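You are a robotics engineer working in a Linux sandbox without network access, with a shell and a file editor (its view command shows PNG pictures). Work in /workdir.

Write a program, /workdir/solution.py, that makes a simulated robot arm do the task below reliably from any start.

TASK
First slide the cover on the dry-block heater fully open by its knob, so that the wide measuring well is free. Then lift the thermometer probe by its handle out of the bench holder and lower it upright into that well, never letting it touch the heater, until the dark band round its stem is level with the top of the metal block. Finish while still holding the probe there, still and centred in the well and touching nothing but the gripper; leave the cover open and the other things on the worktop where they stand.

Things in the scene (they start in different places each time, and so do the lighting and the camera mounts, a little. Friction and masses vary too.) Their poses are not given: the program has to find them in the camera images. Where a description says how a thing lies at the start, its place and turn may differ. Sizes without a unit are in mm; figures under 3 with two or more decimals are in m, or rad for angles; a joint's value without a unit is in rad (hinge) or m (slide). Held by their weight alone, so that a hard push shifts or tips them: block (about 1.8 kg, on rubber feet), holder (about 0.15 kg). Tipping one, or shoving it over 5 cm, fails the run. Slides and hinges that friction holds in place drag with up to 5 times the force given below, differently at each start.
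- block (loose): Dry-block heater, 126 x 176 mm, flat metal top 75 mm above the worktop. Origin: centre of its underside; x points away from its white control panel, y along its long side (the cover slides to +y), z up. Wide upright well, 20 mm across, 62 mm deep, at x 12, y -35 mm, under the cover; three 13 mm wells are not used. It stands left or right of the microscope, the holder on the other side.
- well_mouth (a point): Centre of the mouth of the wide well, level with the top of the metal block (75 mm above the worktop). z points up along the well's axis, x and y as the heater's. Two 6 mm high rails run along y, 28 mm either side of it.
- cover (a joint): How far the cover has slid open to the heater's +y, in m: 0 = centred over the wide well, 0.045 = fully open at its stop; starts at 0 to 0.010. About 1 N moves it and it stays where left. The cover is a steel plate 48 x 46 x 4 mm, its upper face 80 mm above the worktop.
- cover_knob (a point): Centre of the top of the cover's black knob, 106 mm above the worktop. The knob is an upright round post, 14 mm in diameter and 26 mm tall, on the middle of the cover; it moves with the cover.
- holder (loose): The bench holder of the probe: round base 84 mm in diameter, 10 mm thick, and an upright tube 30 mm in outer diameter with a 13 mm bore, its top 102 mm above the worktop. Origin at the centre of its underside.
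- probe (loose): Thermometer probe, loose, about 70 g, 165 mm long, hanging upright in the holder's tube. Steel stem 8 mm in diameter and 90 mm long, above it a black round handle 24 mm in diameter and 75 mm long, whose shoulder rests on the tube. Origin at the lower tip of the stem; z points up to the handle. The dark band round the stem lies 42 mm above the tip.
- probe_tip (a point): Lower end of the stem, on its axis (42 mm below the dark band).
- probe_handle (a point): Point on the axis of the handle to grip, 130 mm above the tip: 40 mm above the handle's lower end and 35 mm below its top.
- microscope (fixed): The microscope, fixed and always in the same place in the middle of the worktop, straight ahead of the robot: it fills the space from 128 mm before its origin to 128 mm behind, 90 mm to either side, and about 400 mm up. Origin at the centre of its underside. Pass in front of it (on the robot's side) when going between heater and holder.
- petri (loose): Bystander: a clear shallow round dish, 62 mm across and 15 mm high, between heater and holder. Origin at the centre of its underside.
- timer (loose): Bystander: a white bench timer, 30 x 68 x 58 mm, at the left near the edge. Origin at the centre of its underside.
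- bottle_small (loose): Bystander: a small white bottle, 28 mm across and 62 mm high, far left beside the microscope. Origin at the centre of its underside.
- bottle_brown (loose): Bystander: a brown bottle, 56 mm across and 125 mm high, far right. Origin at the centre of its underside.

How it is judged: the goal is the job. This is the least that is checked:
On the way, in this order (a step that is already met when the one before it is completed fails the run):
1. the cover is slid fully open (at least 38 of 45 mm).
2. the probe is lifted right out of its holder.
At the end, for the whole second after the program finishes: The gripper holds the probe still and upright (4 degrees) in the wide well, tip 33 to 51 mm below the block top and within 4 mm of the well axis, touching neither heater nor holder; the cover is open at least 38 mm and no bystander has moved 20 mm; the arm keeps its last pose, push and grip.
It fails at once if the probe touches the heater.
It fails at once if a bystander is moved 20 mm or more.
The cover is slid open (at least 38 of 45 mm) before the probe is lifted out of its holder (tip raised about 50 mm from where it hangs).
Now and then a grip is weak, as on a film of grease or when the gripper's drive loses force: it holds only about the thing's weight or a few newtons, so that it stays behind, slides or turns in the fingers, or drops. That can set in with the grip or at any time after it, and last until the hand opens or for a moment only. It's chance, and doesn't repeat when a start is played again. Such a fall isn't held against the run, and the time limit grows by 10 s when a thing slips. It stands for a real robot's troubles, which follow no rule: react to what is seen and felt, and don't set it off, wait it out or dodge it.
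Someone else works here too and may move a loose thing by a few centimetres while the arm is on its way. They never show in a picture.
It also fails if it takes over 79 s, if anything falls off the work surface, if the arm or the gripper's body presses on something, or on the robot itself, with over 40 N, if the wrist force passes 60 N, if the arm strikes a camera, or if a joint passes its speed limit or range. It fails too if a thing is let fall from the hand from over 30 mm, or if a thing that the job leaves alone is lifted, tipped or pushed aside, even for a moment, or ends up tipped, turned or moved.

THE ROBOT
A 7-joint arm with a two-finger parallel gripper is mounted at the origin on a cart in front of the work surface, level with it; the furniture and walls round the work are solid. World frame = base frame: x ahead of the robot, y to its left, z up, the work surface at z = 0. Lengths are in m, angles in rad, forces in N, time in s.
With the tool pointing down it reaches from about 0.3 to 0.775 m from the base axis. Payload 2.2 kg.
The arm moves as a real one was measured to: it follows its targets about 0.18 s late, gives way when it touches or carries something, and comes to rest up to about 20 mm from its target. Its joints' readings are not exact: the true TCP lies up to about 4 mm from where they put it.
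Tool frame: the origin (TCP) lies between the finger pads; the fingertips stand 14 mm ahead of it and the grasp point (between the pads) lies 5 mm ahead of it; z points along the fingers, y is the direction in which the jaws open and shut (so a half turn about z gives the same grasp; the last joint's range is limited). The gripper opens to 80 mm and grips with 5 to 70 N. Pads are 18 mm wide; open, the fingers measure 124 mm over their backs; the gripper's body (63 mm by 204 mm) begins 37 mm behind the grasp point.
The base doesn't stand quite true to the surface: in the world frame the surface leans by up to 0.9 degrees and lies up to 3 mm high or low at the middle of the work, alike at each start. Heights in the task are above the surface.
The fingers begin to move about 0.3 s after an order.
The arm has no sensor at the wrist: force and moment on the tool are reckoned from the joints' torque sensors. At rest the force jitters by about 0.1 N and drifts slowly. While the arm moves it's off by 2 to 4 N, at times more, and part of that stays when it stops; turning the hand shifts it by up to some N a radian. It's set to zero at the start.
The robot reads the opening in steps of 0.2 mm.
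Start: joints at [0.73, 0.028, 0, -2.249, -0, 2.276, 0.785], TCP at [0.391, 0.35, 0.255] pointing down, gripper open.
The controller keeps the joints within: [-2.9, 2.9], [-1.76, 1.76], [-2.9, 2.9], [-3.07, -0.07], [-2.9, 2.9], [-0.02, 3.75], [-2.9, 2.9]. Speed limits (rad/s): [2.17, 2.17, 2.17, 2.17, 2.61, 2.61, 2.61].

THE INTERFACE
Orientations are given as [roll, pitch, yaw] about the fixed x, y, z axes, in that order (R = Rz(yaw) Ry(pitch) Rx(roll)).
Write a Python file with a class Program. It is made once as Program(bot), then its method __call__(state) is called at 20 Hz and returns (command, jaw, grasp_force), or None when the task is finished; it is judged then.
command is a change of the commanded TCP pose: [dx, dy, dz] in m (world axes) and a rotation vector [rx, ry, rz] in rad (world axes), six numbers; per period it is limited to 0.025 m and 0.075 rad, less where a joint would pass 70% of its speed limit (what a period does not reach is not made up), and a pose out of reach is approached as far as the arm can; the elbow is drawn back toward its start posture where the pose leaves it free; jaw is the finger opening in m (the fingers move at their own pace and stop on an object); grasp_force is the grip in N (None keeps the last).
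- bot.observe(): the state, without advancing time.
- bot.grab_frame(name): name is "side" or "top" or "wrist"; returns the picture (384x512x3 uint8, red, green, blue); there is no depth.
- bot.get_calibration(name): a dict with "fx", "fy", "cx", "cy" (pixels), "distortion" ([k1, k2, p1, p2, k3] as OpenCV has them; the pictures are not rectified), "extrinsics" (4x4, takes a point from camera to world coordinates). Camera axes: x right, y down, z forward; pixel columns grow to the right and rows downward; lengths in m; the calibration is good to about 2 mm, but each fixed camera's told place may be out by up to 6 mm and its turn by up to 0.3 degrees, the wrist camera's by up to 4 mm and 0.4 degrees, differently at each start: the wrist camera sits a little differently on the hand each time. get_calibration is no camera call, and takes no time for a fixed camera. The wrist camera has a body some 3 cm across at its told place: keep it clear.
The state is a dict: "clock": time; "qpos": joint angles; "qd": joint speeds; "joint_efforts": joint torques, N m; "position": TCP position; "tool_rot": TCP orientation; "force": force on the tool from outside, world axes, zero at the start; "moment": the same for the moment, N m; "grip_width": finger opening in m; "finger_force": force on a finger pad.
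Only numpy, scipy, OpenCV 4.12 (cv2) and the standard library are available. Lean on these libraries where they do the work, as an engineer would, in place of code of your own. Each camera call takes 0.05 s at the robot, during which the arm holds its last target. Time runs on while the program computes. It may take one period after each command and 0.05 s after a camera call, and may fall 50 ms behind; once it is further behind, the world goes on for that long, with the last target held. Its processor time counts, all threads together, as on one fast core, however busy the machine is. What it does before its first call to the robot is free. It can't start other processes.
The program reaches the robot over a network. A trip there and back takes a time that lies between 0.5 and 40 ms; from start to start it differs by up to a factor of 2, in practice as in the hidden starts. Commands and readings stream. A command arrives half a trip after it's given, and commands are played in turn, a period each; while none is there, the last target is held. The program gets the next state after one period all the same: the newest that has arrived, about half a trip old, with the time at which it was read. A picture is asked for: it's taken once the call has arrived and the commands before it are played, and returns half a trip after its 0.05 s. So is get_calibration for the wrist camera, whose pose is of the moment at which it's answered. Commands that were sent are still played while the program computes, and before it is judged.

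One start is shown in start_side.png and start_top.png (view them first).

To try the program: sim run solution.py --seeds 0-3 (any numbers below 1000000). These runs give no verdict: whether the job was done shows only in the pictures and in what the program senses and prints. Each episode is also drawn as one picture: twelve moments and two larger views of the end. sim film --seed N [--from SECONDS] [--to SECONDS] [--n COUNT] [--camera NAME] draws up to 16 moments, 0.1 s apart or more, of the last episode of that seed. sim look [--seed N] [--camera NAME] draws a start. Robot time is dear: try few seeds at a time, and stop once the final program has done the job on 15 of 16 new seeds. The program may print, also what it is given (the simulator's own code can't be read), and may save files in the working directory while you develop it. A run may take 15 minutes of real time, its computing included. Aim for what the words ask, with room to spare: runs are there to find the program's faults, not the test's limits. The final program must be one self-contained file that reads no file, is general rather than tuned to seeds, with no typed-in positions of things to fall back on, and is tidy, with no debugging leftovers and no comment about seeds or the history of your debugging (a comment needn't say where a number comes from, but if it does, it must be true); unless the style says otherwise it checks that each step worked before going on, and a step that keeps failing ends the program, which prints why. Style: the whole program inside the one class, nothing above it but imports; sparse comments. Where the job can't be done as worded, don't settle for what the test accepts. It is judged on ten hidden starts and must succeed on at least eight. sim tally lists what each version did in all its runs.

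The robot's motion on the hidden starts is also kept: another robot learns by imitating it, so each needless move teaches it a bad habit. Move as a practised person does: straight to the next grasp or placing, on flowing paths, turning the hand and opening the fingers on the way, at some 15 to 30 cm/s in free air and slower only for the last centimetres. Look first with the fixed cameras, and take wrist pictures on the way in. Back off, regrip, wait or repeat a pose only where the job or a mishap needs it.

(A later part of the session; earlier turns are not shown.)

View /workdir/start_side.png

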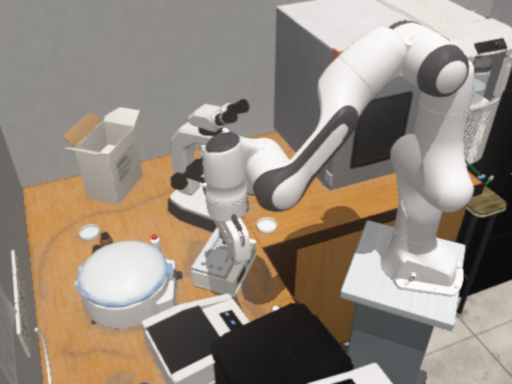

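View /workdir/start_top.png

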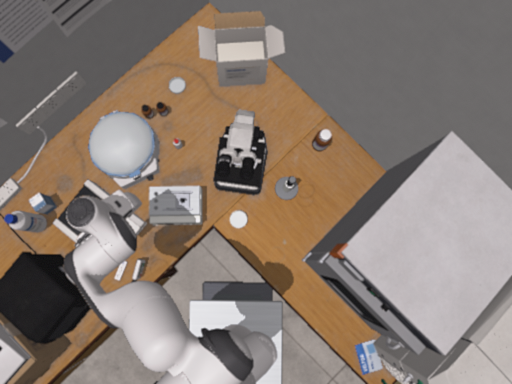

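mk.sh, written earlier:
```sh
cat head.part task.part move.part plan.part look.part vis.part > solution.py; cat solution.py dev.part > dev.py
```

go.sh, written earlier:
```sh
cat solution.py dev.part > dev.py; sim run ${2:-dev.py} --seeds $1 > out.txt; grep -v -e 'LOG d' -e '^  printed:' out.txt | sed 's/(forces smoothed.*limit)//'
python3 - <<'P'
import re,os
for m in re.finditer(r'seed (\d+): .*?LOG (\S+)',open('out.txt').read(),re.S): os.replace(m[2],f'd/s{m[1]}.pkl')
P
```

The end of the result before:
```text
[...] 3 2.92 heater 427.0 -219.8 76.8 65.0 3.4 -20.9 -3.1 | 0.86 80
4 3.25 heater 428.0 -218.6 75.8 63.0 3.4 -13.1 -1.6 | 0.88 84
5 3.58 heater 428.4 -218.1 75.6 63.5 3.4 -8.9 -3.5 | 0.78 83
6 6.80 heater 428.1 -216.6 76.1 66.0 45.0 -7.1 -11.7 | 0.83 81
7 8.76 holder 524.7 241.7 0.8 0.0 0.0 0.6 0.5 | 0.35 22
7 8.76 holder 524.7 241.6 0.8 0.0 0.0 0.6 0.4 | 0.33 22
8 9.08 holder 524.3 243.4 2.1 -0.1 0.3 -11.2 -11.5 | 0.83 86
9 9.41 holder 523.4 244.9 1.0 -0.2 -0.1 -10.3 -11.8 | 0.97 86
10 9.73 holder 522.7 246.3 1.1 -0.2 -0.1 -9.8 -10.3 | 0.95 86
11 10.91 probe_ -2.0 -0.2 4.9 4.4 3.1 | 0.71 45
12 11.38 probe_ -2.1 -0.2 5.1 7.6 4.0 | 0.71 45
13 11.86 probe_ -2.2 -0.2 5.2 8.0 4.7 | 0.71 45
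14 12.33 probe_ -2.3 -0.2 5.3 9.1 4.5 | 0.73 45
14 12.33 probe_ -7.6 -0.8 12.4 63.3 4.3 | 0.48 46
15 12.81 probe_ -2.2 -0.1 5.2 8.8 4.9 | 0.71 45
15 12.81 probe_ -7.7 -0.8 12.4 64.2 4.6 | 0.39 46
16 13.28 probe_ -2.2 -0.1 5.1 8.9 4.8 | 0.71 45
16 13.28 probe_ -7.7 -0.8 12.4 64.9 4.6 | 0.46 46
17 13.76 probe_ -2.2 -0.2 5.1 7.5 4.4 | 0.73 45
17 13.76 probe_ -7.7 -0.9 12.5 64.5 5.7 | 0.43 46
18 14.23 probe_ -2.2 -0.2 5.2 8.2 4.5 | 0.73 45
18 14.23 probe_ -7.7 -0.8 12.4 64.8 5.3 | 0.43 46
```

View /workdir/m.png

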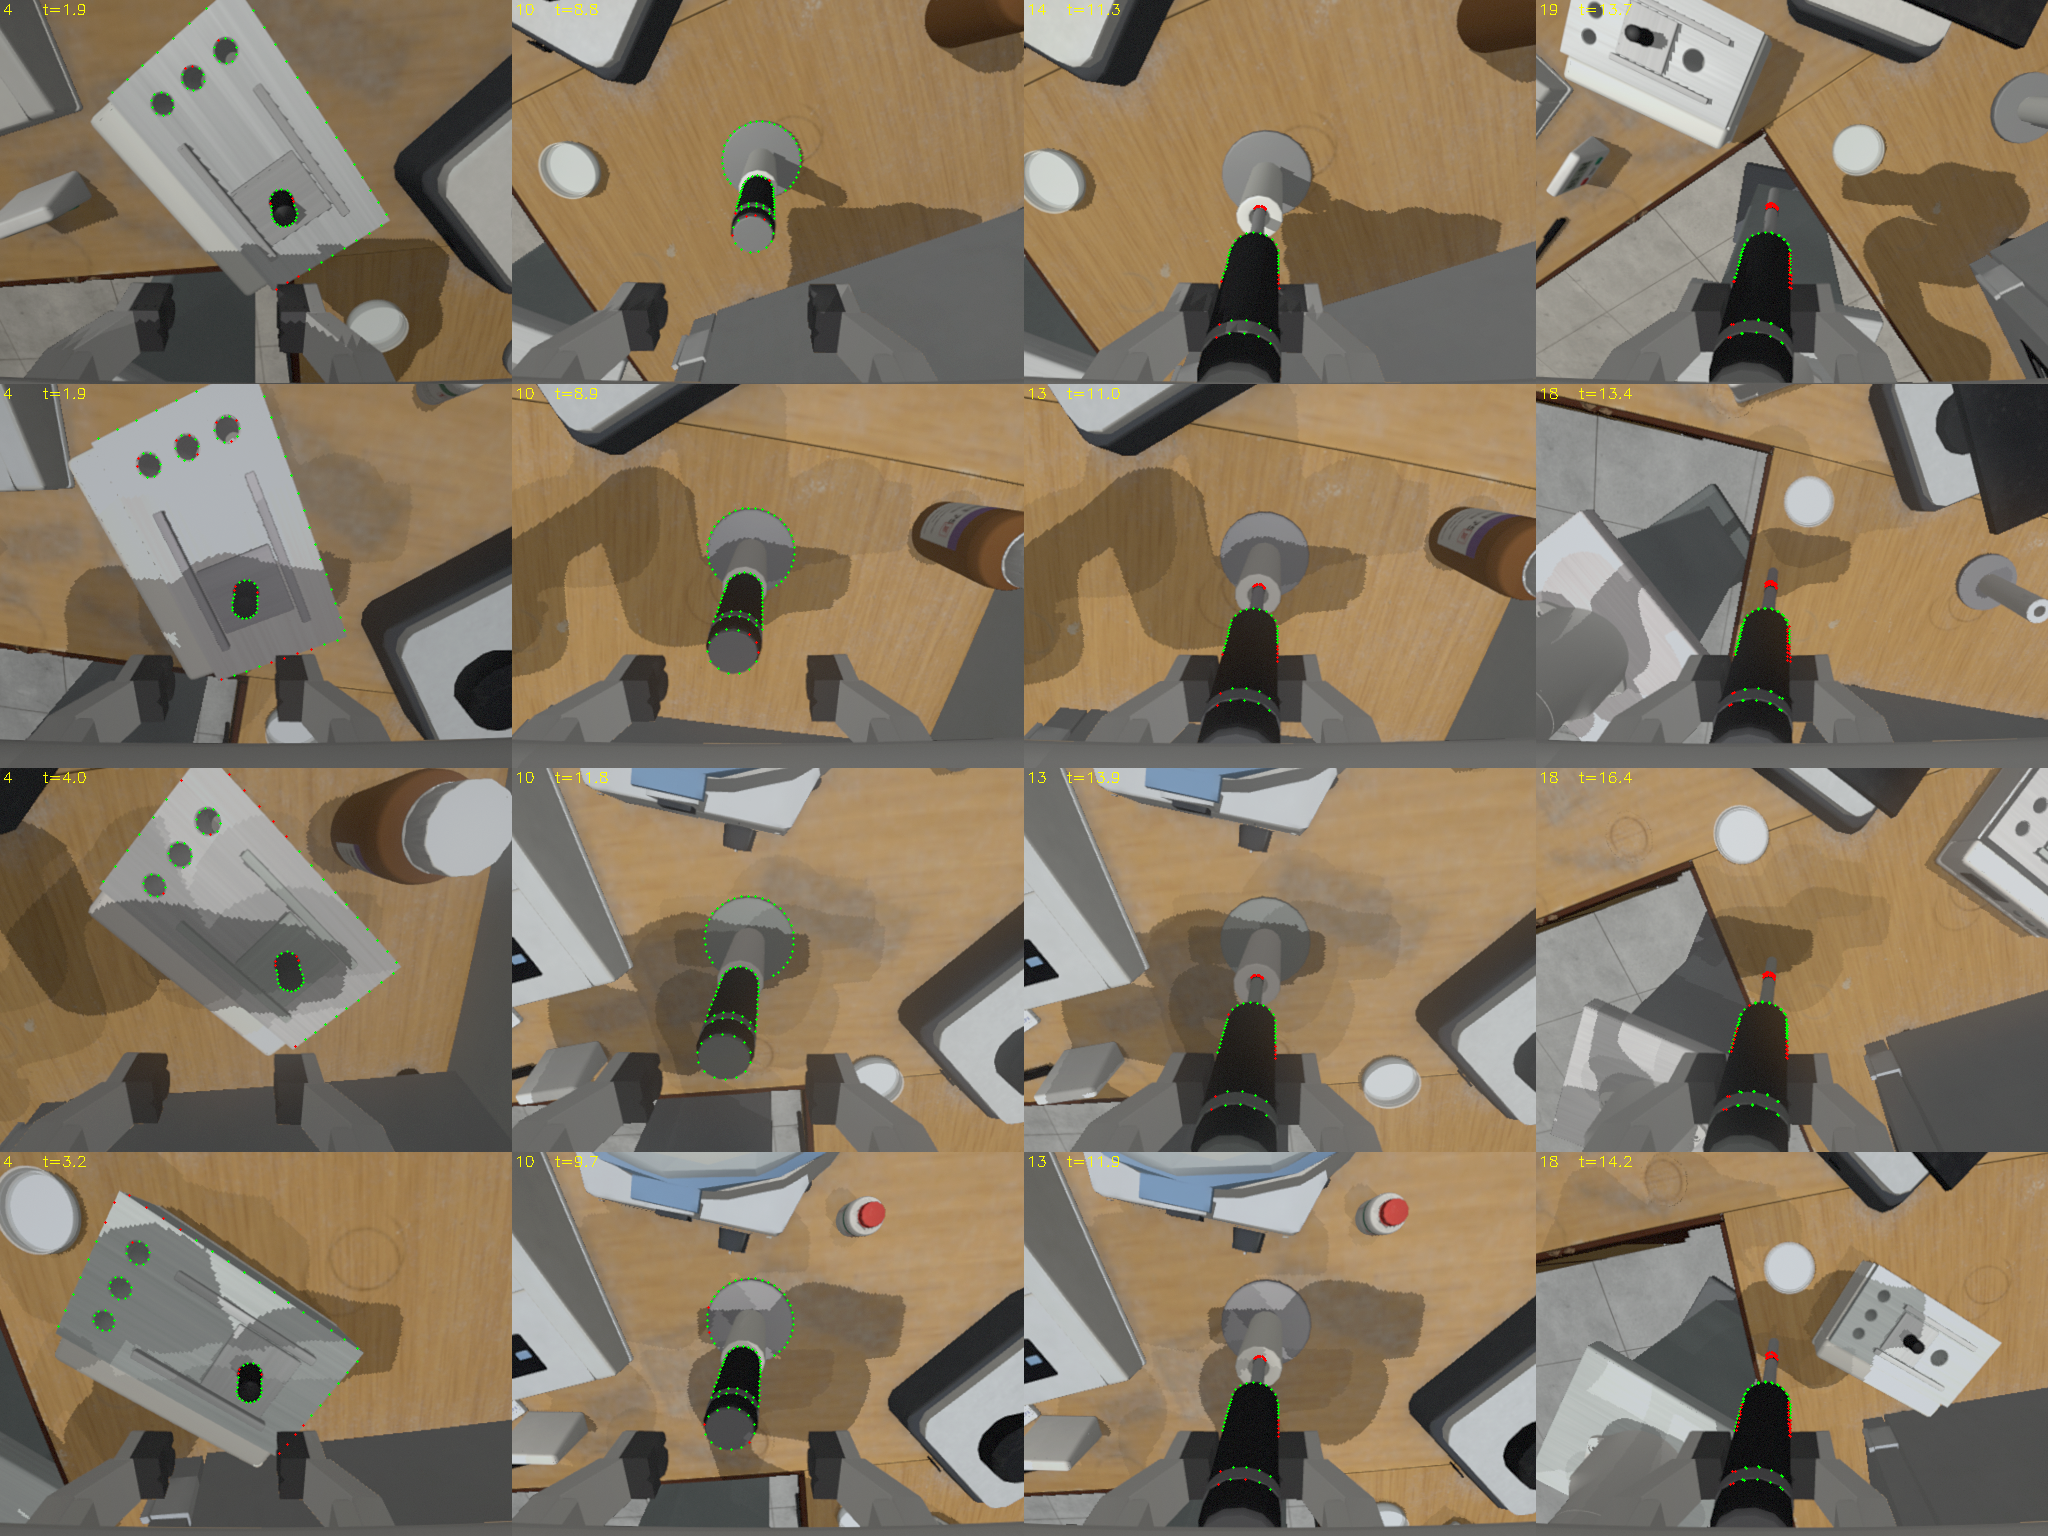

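```bash
cd /workdir; sed -i 's|np.where(kind == self.STRIPE, dip / 2, strength)|np.where(kind == self.STRIPE, np.maximum(dip, 0) / 2, strength)|' vis.part; sh mk.sh
cat > bun2.py <<'E'
import os;os.environ['OPENBLAS_NUM_THREADS']='1'
from an import *
from scipy.interpolate import CubicHermiteSpline
SE=eval(sys.argv[1])
def spl(sts):
    S={s['clock']:s for s in sts};ts=sorted(S);return CubicHermiteSpline(ts,[S[t]['qpos'] for t in ts],[S[t]['qd'] for t in ts])
G=dict(dq=([0]*7,[.004]*4+[.02,.01,.02]),cr=([0]*3,[.01]*3),intr=([0]*4,[float(sys.argv[2])]*4),dt=([0],[.02]),
 hs=([.0497,-.05,.12,.024,.097,.0012,.0066,.007,.0045,.029,.01],[.002]*11),os=([.0118,.094,.0106,.165,.0422,.1502,.1552],[.001]*7),ct=([0]*3,[.001]*3))
x=[];sp=[];ix={}
def add(k,a,s):ix[k]=np.arange(len(x),len(x)+len(a));x.extend(a);sp.extend(s)
for k,(a,s) in G.items():add(k,a,s)
items=[]
for se in SE:
    R=load(se);S=spl([s[0] for s in R['s']]+[l[3] for l in R['l']]);M=R['l'][-1][2]
    F=[f for f in R['f'] if f[0]>1 and f[3]['share']>.7];H=[f for f in F if f[2][:2]=='he'];O=[f for f in F if f[2][:2]=='ho']
    H=[f for f in H if norm(f[3]['pose'][:2]-H[-1][3]['pose'][:2])<.011];O=[f for f in O if norm(f[3]['pose'][:2]-O[-1][3]['pose'][:2])<.011]
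    H=[f for f in H if not f[5]]+[f for f in H if f[5]][::3]
    add((se,'h'),[*H[1][3]['pose'][:5]+[0,0,0,float(sys.argv[3]),0],0,0],[.01]*3+[.05,.005,.008,.008]);add((se,'o'),O[-1][3]['pose'][:3],[.01]*3);add((se,'c'),[0]*6,[.003]*3+[.0004]*3);add((se,'k'),[.0448],[.0004])
    for f in H+O:
        w=v.view_of(*R['v'][f[0]]);w.clear[275:]=0;items.append((se,f[2][:2],f[3]['pose'][4]>.03,w,S,f[1]-.05,M))
x=np.array(x,float);sp=np.array(sp);x0=x.copy()
def ev(it,x):
    se,n,op,w,S,t,M=it;g=lambda k:x[ix[k]]
    p,Rr,_=fk(S(t+g('dt')[0])+g('dq'));T=np.eye(4);T[:3,:3]=Rr;T[:3,3]=p;C=np.eye(4);c=g((se,'c'));C[:3,:3]=Ro.from_rotvec(c[:3]+g('cr')).as_matrix();C[:3,3]=c[3:]+g('ct');i=g('intr');cw=w.lens
    u=NS(image=w.image,clear=w.clear,pose=T@C@M,lens=dict(fx=cw['fx']*(1+i[0]),fy=cw['fy']*(1+i[0]),cx=cw['cx']+i[1]*1e3,cy=cw['cy']+i[2]*1e3,distortion=cw['distortion']+i[3]))
    h=g((se,'h'))
    if n=='he':
        rot=v.heater_axes(h);side,near,far,pitch,row,xo,rw,rk,lo,hi,rW=g('hs')
        parts=[v.post((u.pose[:3,3]-h[:3])@rot,[0,g((se,'k'))[0] if op else h[4]],rk,lo,hi,0,4,6,10),v.line([side,near,0],[side,far,0],[1,0,0],1,14),v.arc([0,0,0],rW,0,24*op),
          v.line([-side,near,0],[side,near,0],[0,-1,0],1,8),v.line([-side,far,0],[side,far,0],[0,1,0],1,8)]+[v.arc([a+xo,row,0],rw,0,10) for a in(-pitch,0,pitch)]
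        return u,v.placed(parts,h[:3],rot)
    rot=v.holder_axes(h);o=g((se,'o'))+[0,0,.012];eye=(u.pose[:3,3]-o)@rot;r,lo,rc,hc,rb,a,b=g('os');fa=np.arctan2(eye[1],eye[0])
    return u,v.placed([v.post(eye,[0,0],r,lo,.148,0,10,10),v.arc([0,0,hc],rc,3,14),v.arc([0,0,-.007],rb,2,32,fa,2.4),v.arc([0,0,a],r,3,5,fa,.9),v.arc([0,0,b],r,3,5,fa,.9)],o,rot)
for reach in(7,6,5,4,3,3,2,2):
    A=[];b=[]
    for it in items:
        w,rows=ev(it,x);px,n=v.pixel_normals(w,rows);off,fd=v.edge_offsets(w,px,n,rows[:,9],reach);fd&=v.sample(w.clear,px[None])[0]>.99;J=np.zeros((len(px),len(x)))
        for j in np.hstack([i for k,i in ix.items() if isinstance(k,str) or k[0]==it[0]]):
            y=x.copy();y[j]+=sp[j]*.01;w2,r2=ev(it,y);J[:,j]=100*((v.project(w2,r2[:,:3])-px)*n).sum(1)
        A.append(J[fd]);b.append(off[fd])
    A=np.vstack(A);b=np.hstack(b);ch=x*0
    for s in np.geomspace(reach,reach/4,6):
        W=A.T/(1+((b-A@ch)/s)**2);ch=np.linalg.solve(W@A+np.eye(len(x)),W@b+(x0-x)/sp)
    x=x+ch*sp
print(np.median(abs(b-A@ch)),np.mean(abs(b-A@ch)<.9))
for k,i in ix.items():print(k,(x[i]*1e3).round(1))
E
python3 bun2.py 2,4,16,22 1e-6 .02 > b1.txt & python3 bun2.py 2,4,16,22 .005 .02 > b2.txt; wait; cat b1.txt; head -8 b2.txt
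python3 -c "
from an import *
P=[]
for s in (2,4,22):
    R=load(s);S=[a for a in R['s'] if a[0]['position'][2]<.112];t=[a[0]['clock'] for a in S];h=S[0][7];u=np.array([[-np.sin(h[3]),np.cos(h[3]),0],[np.cos(h[3]),np.sin(h[3]),0],[0,0,1]])
    P+=[('%d prog/aim/cmd'%s,t,[[(f(a)-h[:3])@u[0]*1e3 for a in S] for f in(lambda a:a[0]['position'],lambda a:a[3][:3],lambda a:a[5])]),('F',t,u@np.array([a[0]['force']-S[5][0]['force'] for a in S]).T)]
plot(P,'m.png',w=1200)"
```

View /workdir/m.png

```text
0.2767569518671664 0.8850957535387177
dq [ -3.   -1.7  -0.9   1.1  25.9  -3.9 -37.3]
cr [ 2.8  1.3 -9.3]
intr [ 0. -0. -0.  0.]
dt [-1.]
hs [ 49.9 -50.8 120.3  24.   96.8   2.    6.5   7.    4.3  29.   10. ]
os [ 11.6  93.   10.2 163.8  42.  153.7 153.9]
ct [-0.7 -0.7 -0. ]
(2, 'h') [ 472.4  152.9   77.7 -248.9    6.6    3.2    1.1]
(2, 'o') [ 503.6 -224.5    2.9]
(2, 'c') [ 2.5  0.1 -4.4  0.  -0.1  0. ]
(2, 'k') [44.8]
(4, 'h') [ 487.8  177.1   78.1 -258.1    8.     4.3    3.5]
(4, 'o') [ 572.1 -223.6    3.8]
(4, 'c') [-0.2  1.4  4.9 -0.1 -0.  -0. ]
(4, 'k') [44.9]
(16, 'h') [ 604.6 -308.8   76.2  -96.4    7.1    5.5   -1.9]
(16, 'o') [505.6 245.3   3.3]
(16, 'c') [-0.4  2.  -3.   0.  -0.  -0. ]
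(16, 'k') [44.8]
(22, 'h') [ 427.1 -217.7   75.9   87.1    3.1    4.8   -1.2]
(22, 'o') [519.5 248.9   3.8]
(22, 'c') [-1.8 -3.4  1.7 -0.  -0.  -0. ]
(22, 'k') [44.8]
0.2815643364713305 0.8855597170203912
dq [ -3.2  -1.3   0.    1.6  26.6  -4.6 -38. ]
cr [ 3.2  3.6 -9.5]
intr [ 2.4 -0.9 -0.7  0.7]
dt [-1.4]
hs [ 49.9 -50.5 120.3  24.   96.8   2.    6.5   7.    4.1  28.8  10. ]
os [ 11.6  93.   10.3 163.9  42.  153.7 154. ]
ct [-0.6 -0.9 -0. ]
```

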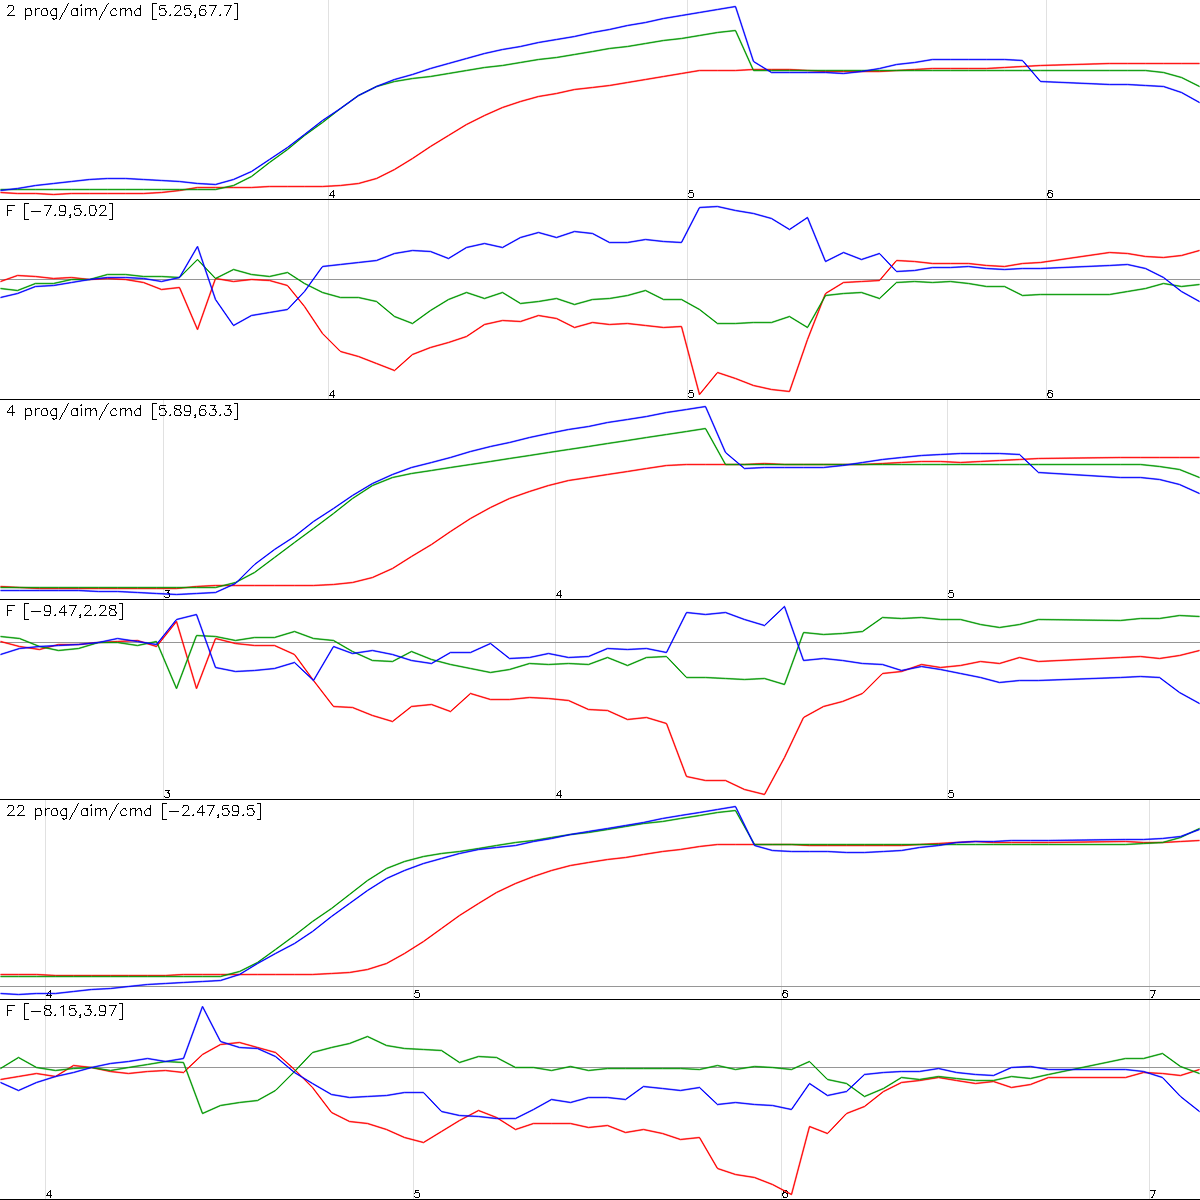

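```bash
cd /workdir; cat > ed.py <<'E'
def sub(fn,a,b,new):
    s=open(fn).read();i=s.index(a);j=s.index(b,i) if b else len(s);open(fn,'w').write(s[:i]+new+s[j:])
def rep(fn,a,b):
    s=open(fn).read();assert a in s,a;open(fn,'w').write(s.replace(a,b))
E
python3 - <<'E'
from ed import *
sub('move.part',"    def note","    @property",'''    def note(self, state):
        """Works out the joints' axes and the tool's pose from the corrected joint readings."""
        self.state, self.axes, self.pivots = state, [], []
        tool = np.eye(4)
        angles = np.column_stack([self.LINKS[:, 2] * np.pi / 2, state["qpos"] + self.JOINT_OFFSETS])
        for (a, d, _), turn in zip(self.LINKS, Rotation.from_euler("XZ", angles).as_matrix()):
            tool[:3, 3] += tool[:3, :3] @ ([a, 0, 0] + d * turn[:, 2])
            tool[:3, :3] = tool[:3, :3] @ turn
            self.axes.append(tool[:3, 2].copy())
            self.pivots.append(tool[:3, 3].copy())
        tool[:3, :3] = tool[:3, :3] @ Rotation.from_euler("z", -np.pi / 4).as_matrix()
        if not self.readings or state["clock"] > self.readings[-1][0]:
            self.readings.append((state["clock"], tool))

    @property
    def tool(self):
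        return self.readings[-1][1]

''')
sub('move.part',"    def jacobians","    def servo",'''    def jacobian(self, point):
        return np.hstack([np.cross(self.axes, self.tool[:3] @ [*point, 1] - self.pivots), self.axes]).T

''')
rep('move.part',"self.jacobians([0, 0, self.PAD], point, [0, 0, -0.2])","map(self.jacobian, ([0, 0, self.PAD], point, [0, 0, -0.2]))")
rep('move.part','roll, pitch, yaw = self.state["tool_rot"]','roll, pitch, yaw = Rotation.from_matrix(self.tool[:3, :3]).as_euler("xyz")')
rep('move.part',"at_point @ np.linalg.solve(stiffness, torque)","at_point @ (np.linalg.solve(stiffness, torque) - self.JOINT_OFFSETS)")
rep('move.part',"np.r_[self.readings[-1][1]","np.r_[self.tool");rep('move.part',"= self.readings[-1][1], self","= self.tool, self")
rep('task.part','self.state["position"], self.hand_axes(self.aim)','self.state["position"], Rotation.from_euler("xyz", self.state["tool_rot"])')
rep('task.part','''        self.mount = np.linalg.inv(self.readings[-1][1]) @ self.lens["extrinsics"]
''','''        told = np.eye(4)
        told[:3, 3], told[:3, :3] = self.commanded[0], self.commanded[1].as_matrix()
        self.mount = np.linalg.solve(told, self.lens["extrinsics"])
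''')
rep('task.part',"self.readings[-1][1]","self.tool")
rep('head.part',"(0.088, 0, 1)])\n","(0.088, 0.2056, 1)])\n    JOINT_OFFSETS = np.array([0, 0, 0, 0, 0.026, -0.004, -0.046])\n")
for a,b in(("0.0497","0.0499"),("-0.05, 0]","-0.0507, 0]"),("0.12, 0]","0.1203, 0]"),("0.097, 0], 0.0066","0.0968, 0], 0.0065"),("(-0.0228, 0.0012, 0.0252)","(-0.022, 0.002, 0.026)"),("0.0118, 0.094","0.0117, 0.0935"),("0.165], 0.0106","0.1645], 0.0104")):rep('vis.part',a,b)
sub('look.part',"    def track_probe",None,'''    def track_probe(self, view, band_shows=True):
        """Fits the probe where it was in the hand, or else slid along its axis and turned between the pads."""
        view, start = self.from_hand(view), self.held
        for slipped in (False, True):
            if slipped:
                turned = [np.array([start[0] - (start[2] - self.PAD) * np.tan(start[3]), 0, self.PAD, pitch, 0])
                          for pitch in start[3] + np.linspace(-0.4, 0.4, 27)]
                slides = np.arange(-0.008, 0.034, 0.001)
                start = self.search(view, self.probe_outline, turned,
                                    [np.outer(slides, -self.probe_axes(pose)[:, 2]) for pose in turned], 1.5)
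            fit = self.refine(view, self.probe_outline, start, [0.001, 0.001, 0.003, 0.03, 0.01], reaches=(7, 4, 3, 2))
            band, shoulder = fit.matched[:12].mean(), fit.matched[12:22].mean()
            if min(fit.share, shoulder, band if band_shows else 1) > 0.5:
                self.held = fit.pose
                return True
        return False

''')
rep('vis.part','''        for pose in poses:
            rows = outline(pose, view''','''        for pose, shifts in zip(poses, np.broadcast_to(shifts, (len(poses), *np.shape(shifts)[-2:]))):
            rows = outline(pose, view''')
rep('vis.part',"each tried at all the shifts","each tried at all the shifts (one list for all, or one for each)")
sub('task.part',"    def grip_holds",None,'''    def tip_in(self, thing, height):
        offset = self.tip() - thing[:3]
        return norm(offset[:2]) < 0.015 and offset[2] < height

    def grip_holds(self, view):
        """Follows the probe in the fingers. One slip out in the open is made up for; any other calls for a new grip."""
        self.unseen = 0 if self.track_probe(view, not self.tip_in(self.holder, 0.09)) else self.unseen + 1
        slip = norm(self.tip_in_hand(self.held) - self.tip_in_hand(self.gripped))
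        if slip > 0.004:
            print(f"{self.now:.1f} s: the probe has slipped by {1000 * slip:.0f} mm")
            self.gripped, self.squeeze = self.held, 70.0
            self.slips += 3 if self.tip_in(self.holder, 0.102) else 1
        return self.unseen < 3 and self.slips < 3 and self.state["grip_width"] > 0.018

    def put_back(self):
        """Hangs the probe in its holder again and lets go."""
        (yaw,), _ = self.posture([self.lift_points()], self.aim[3], [self.held[3]])
        if not self.tip_in(self.holder, 0.102):
            def goal():
                return self.upright_at(self.holder[:3] + [0, 0, 0.085], yaw)

            def track(view):
                return self.track_probe(view) and self.track_holder(view)

            if not (yield from self.reach(goal, track, self.headroom(), 0.065, 0.028, 0.04, 0.0015)):
                return False

        def steer(done, left):
            if self.now - self.looked_at > 0.25:
                self.track_probe(self.look_past_fingers(), band_shows=False)
            gap = self.tip()[2] + self.error_from(self.aim)[2] - self.holder[2] - 0.012
            return (0.02 + 4 * gap, 0) if gap > 0.001 else None

        yield from self.follow([self.aim, self.above(self.aim, self.handle()[2] - 0.003 - self.aim[2])], 0.12, steer)
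        yield from self.let_go()
        return True

    def let_go(self):
        yield from self.grip(0.055)
        self.held = None

    def headroom(self):
        """How far the probe has yet to rise to be carried."""
        return max(self.holder[2] + 0.142 - self.tip()[2] - self.error_from(self.aim)[2], 0)

    def dip_probe(self):
        if self.held is not None and self.state["grip_width"] < 0.018:
            print(f"{self.now:.1f} s: the probe has left the fingers")
            yield from self.let_go()
        if self.held is not None and (self.slips >= 3 or self.unseen >= 3):
            yield from self.insist(self.put_back, "the probe could not be put back for a new grip", 2)
        if self.held is None:
            yield from self.insist(self.take_probe, "the probe could not be gripped")
        (yaw,), _ = self.posture([self.dip_points()], self.aim[3], [self.held[3]])

        def goal():
            return self.upright_at(self.heater[:3] - [0, 0, self.BAND], yaw)

        def track(view):
            return self.unseen == 0 and self.track_heater(view) and self.heater[4] > 0.039

        if not (yield from self.reach(goal, track, self.headroom(), 0.105, 0.056, 0.045, 0.0018, self.grip_holds)):
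            return False
        yield from self.pause(0.6)
        view = self.look_past_fingers()
        return self.grip_holds(view) and track(view) and norm(self.error_from(goal())[:2]) < 0.0025

''')
rep('task.part',"self.gripped, self.unseen = self.held, 0","self.gripped, self.unseen, self.slips = self.held, 0, 0")
rep('task.part',"        self.held = None\n        yield from self.grip(0.055)\n        return False","        yield from self.let_go()\n        return False")
sub('task.part',"        goal = self.grasp_goal(self.handle","        if not (yield","        goal = self.grasp_goal(self.handle, lambda: [self.lift_points(), self.dip_points()], self.aim[3])\n")
rep('task.part',"    def dip_points","    def lift_points(self):\n        return [self.handle() + [0, 0, up] for up in (0, 0.05, 0.11)]\n\n    def dip_points")
rep('task.part',"maxlen=4","maxlen=3");rep('task.part',"np.ptp(progress) < 0.001","np.ptp(progress) < 0.0006")
rep('move.part',"slow, tolerance):","slow, tolerance, guard=None):");rep('move.part',"if self.held is not None and not self.grip_holds(view)","if guard and not guard(view)");rep('move.part',"0.35 if self.held is not None else","0.3 if guard else")
E
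cat > sm.py <<'E'
from an import *
def summ(se):
    R=load(se);S=R['s'];H=[];mx=0;lift=0
    for s in S:
        v.readings.clear();v.note(s[0]);v.held=s[9];H.append(v.hand_pose())
    e=S[-1];h=e[7];o=e[8];txt='%3d T %.1f clear %3.0f lean %2.0f/%2.0f cover %.1f'%(se,e[2],v.clearance(np.array(H)).min()*1e3,np.degrees(min(H,key=lambda p:p[2])[4]),np.degrees(H[-1][4]),h[4]*1e3)
    if e[9] is not None:
        for s in S:
            if s[9] is None:continue
            v.readings.clear();v.note(s[0]);v.held=s[9];d=v.tip()-h[:3];d2=v.tip()-o[:3]
            if d[2]<.003 and norm(d[:2])<.05:mx=max(mx,norm(d[:2]))
            if .03<d2[2]<.102 and norm(d2[:2])<.05:lift=max(lift,norm(d2[:2]))
        ax=v.tool[:3,:3]@v.probe_axes(v.held)[:,2]
        txt+=' tip %s max %.1f lift %.1f tilt %.1f held %s'%((d*1e3).round(1),mx*1e3,lift*1e3,np.degrees(np.arccos(ax@v.heater_axes(h)[:,2])),(v.held[:3]*1e3).round(1))
    t=np.array([s[0]['clock'] for s in S]);sp=norm(np.diff(np.array(H)[:,:3],axis=0),axis=1)/np.maximum(np.diff(t),1e-3)
    print(txt,'still %.1f endv %.1f'%(np.diff(t)[sp<.012].sum(),sp[-2:].max()*1e3))
    w=v.view_of(*R['v'][-1]);w.pose=R['l'][-1][1];c=v.project(w,h[:3]);im=cv2.getRectSubPix(R['v'][-1][0],(90,90),tuple(map(float,np.clip(c,0,500))))[...,::-1]
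    return cv2.putText(cv2.resize(cv2.normalize(im,None,0,290,cv2.NORM_MINMAX),None,fx=4,fy=4,interpolation=cv2.INTER_CUBIC),str(se),(3,20),0,.7,(0,0,255),2)
if __name__=='__main__':
    a=sys.argv[1];SE=range(int(a.split('-')[0]),int(a.split('-')[1])+1) if '-' in a else eval(a+',');mont([summ(s) for s in SE],4)
E
sh mk.sh; sh go.sh 1,2,5,15; python3 sm.py 1,2,5,15
```

View /workdir/m.png

```text
seed 1: ran (15.56 s, 0.86 s of it while the program computed)
  peaks : {'wrist_N': 6.75, 'joint_speed': 0.5}
    7.8 s: the cover is not seen fully open
    11.0 s: the cover is not seen fully open
    14.2 s: the cover is not seen fully open
    Stopped at 14.1 s: the cover would not open
seed 2: ran (18.4 s, 0.51 s of it while the program computed)
  peaks : {'wrist_N': 9.38, 'joint_speed': 0.41}; upsets: ['block was moved 19 mm at 1.5 s']
seed 5: ran (23.78 s, 0.55 s of it while the program computed)
  peaks : {'wrist_N': 5.82, 'joint_speed': 0.51}
    19.1 s: not lined up with the target
seed 15: ran (26.18 s, 0.58 s of it while the program computed)
  peaks : {'wrist_N': 8.17, 'joint_speed': 0.29}
    10.0 s: the handle is not in the fingers
    20.6 s: not lined up with the target
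    24.9 s: not lined up with the target
    Stopped at 24.8 s: the probe could not be put back for a new grip
seed 1 drawn, picture: /workdir/pics/film_13_1.png
seed 2 drawn, picture: /workdir/pics/film_13_2.png
seed 5 drawn, picture: /workdir/pics/film_13_5.png
seed 15 drawn, picture: /workdir/pics/film_13_15.png
4 run
  1 T 14.2 clear  11 lean 25/25 cover 45.0 still 5.9 endv 1.7
  2 T 17.1 clear   8 lean  0/-0 cover 44.8 tip [ -0.6   0.5 -43.5] max 1.6 lift 2.5 tilt 0.5 held [-1.8 -0.1  7.6] still 4.0 endv 9.1
  5 T 22.5 clear  12 lean 20/ 0 cover 44.9 tip [  0.    1.1 -43. ] max 1.4 lift 2.4 tilt 0.6 held [-2.5  0.1  5.9] still 3.6 endv 10.3
 15 T 24.9 clear  18 lean  0/31 cover 44.7 tip [ -89.8 -477.3   35.4] max 0.0 lift 5.6 tilt 0.4 held [-1.3  0.2  5.2] still 10.3 endv 11.8
```

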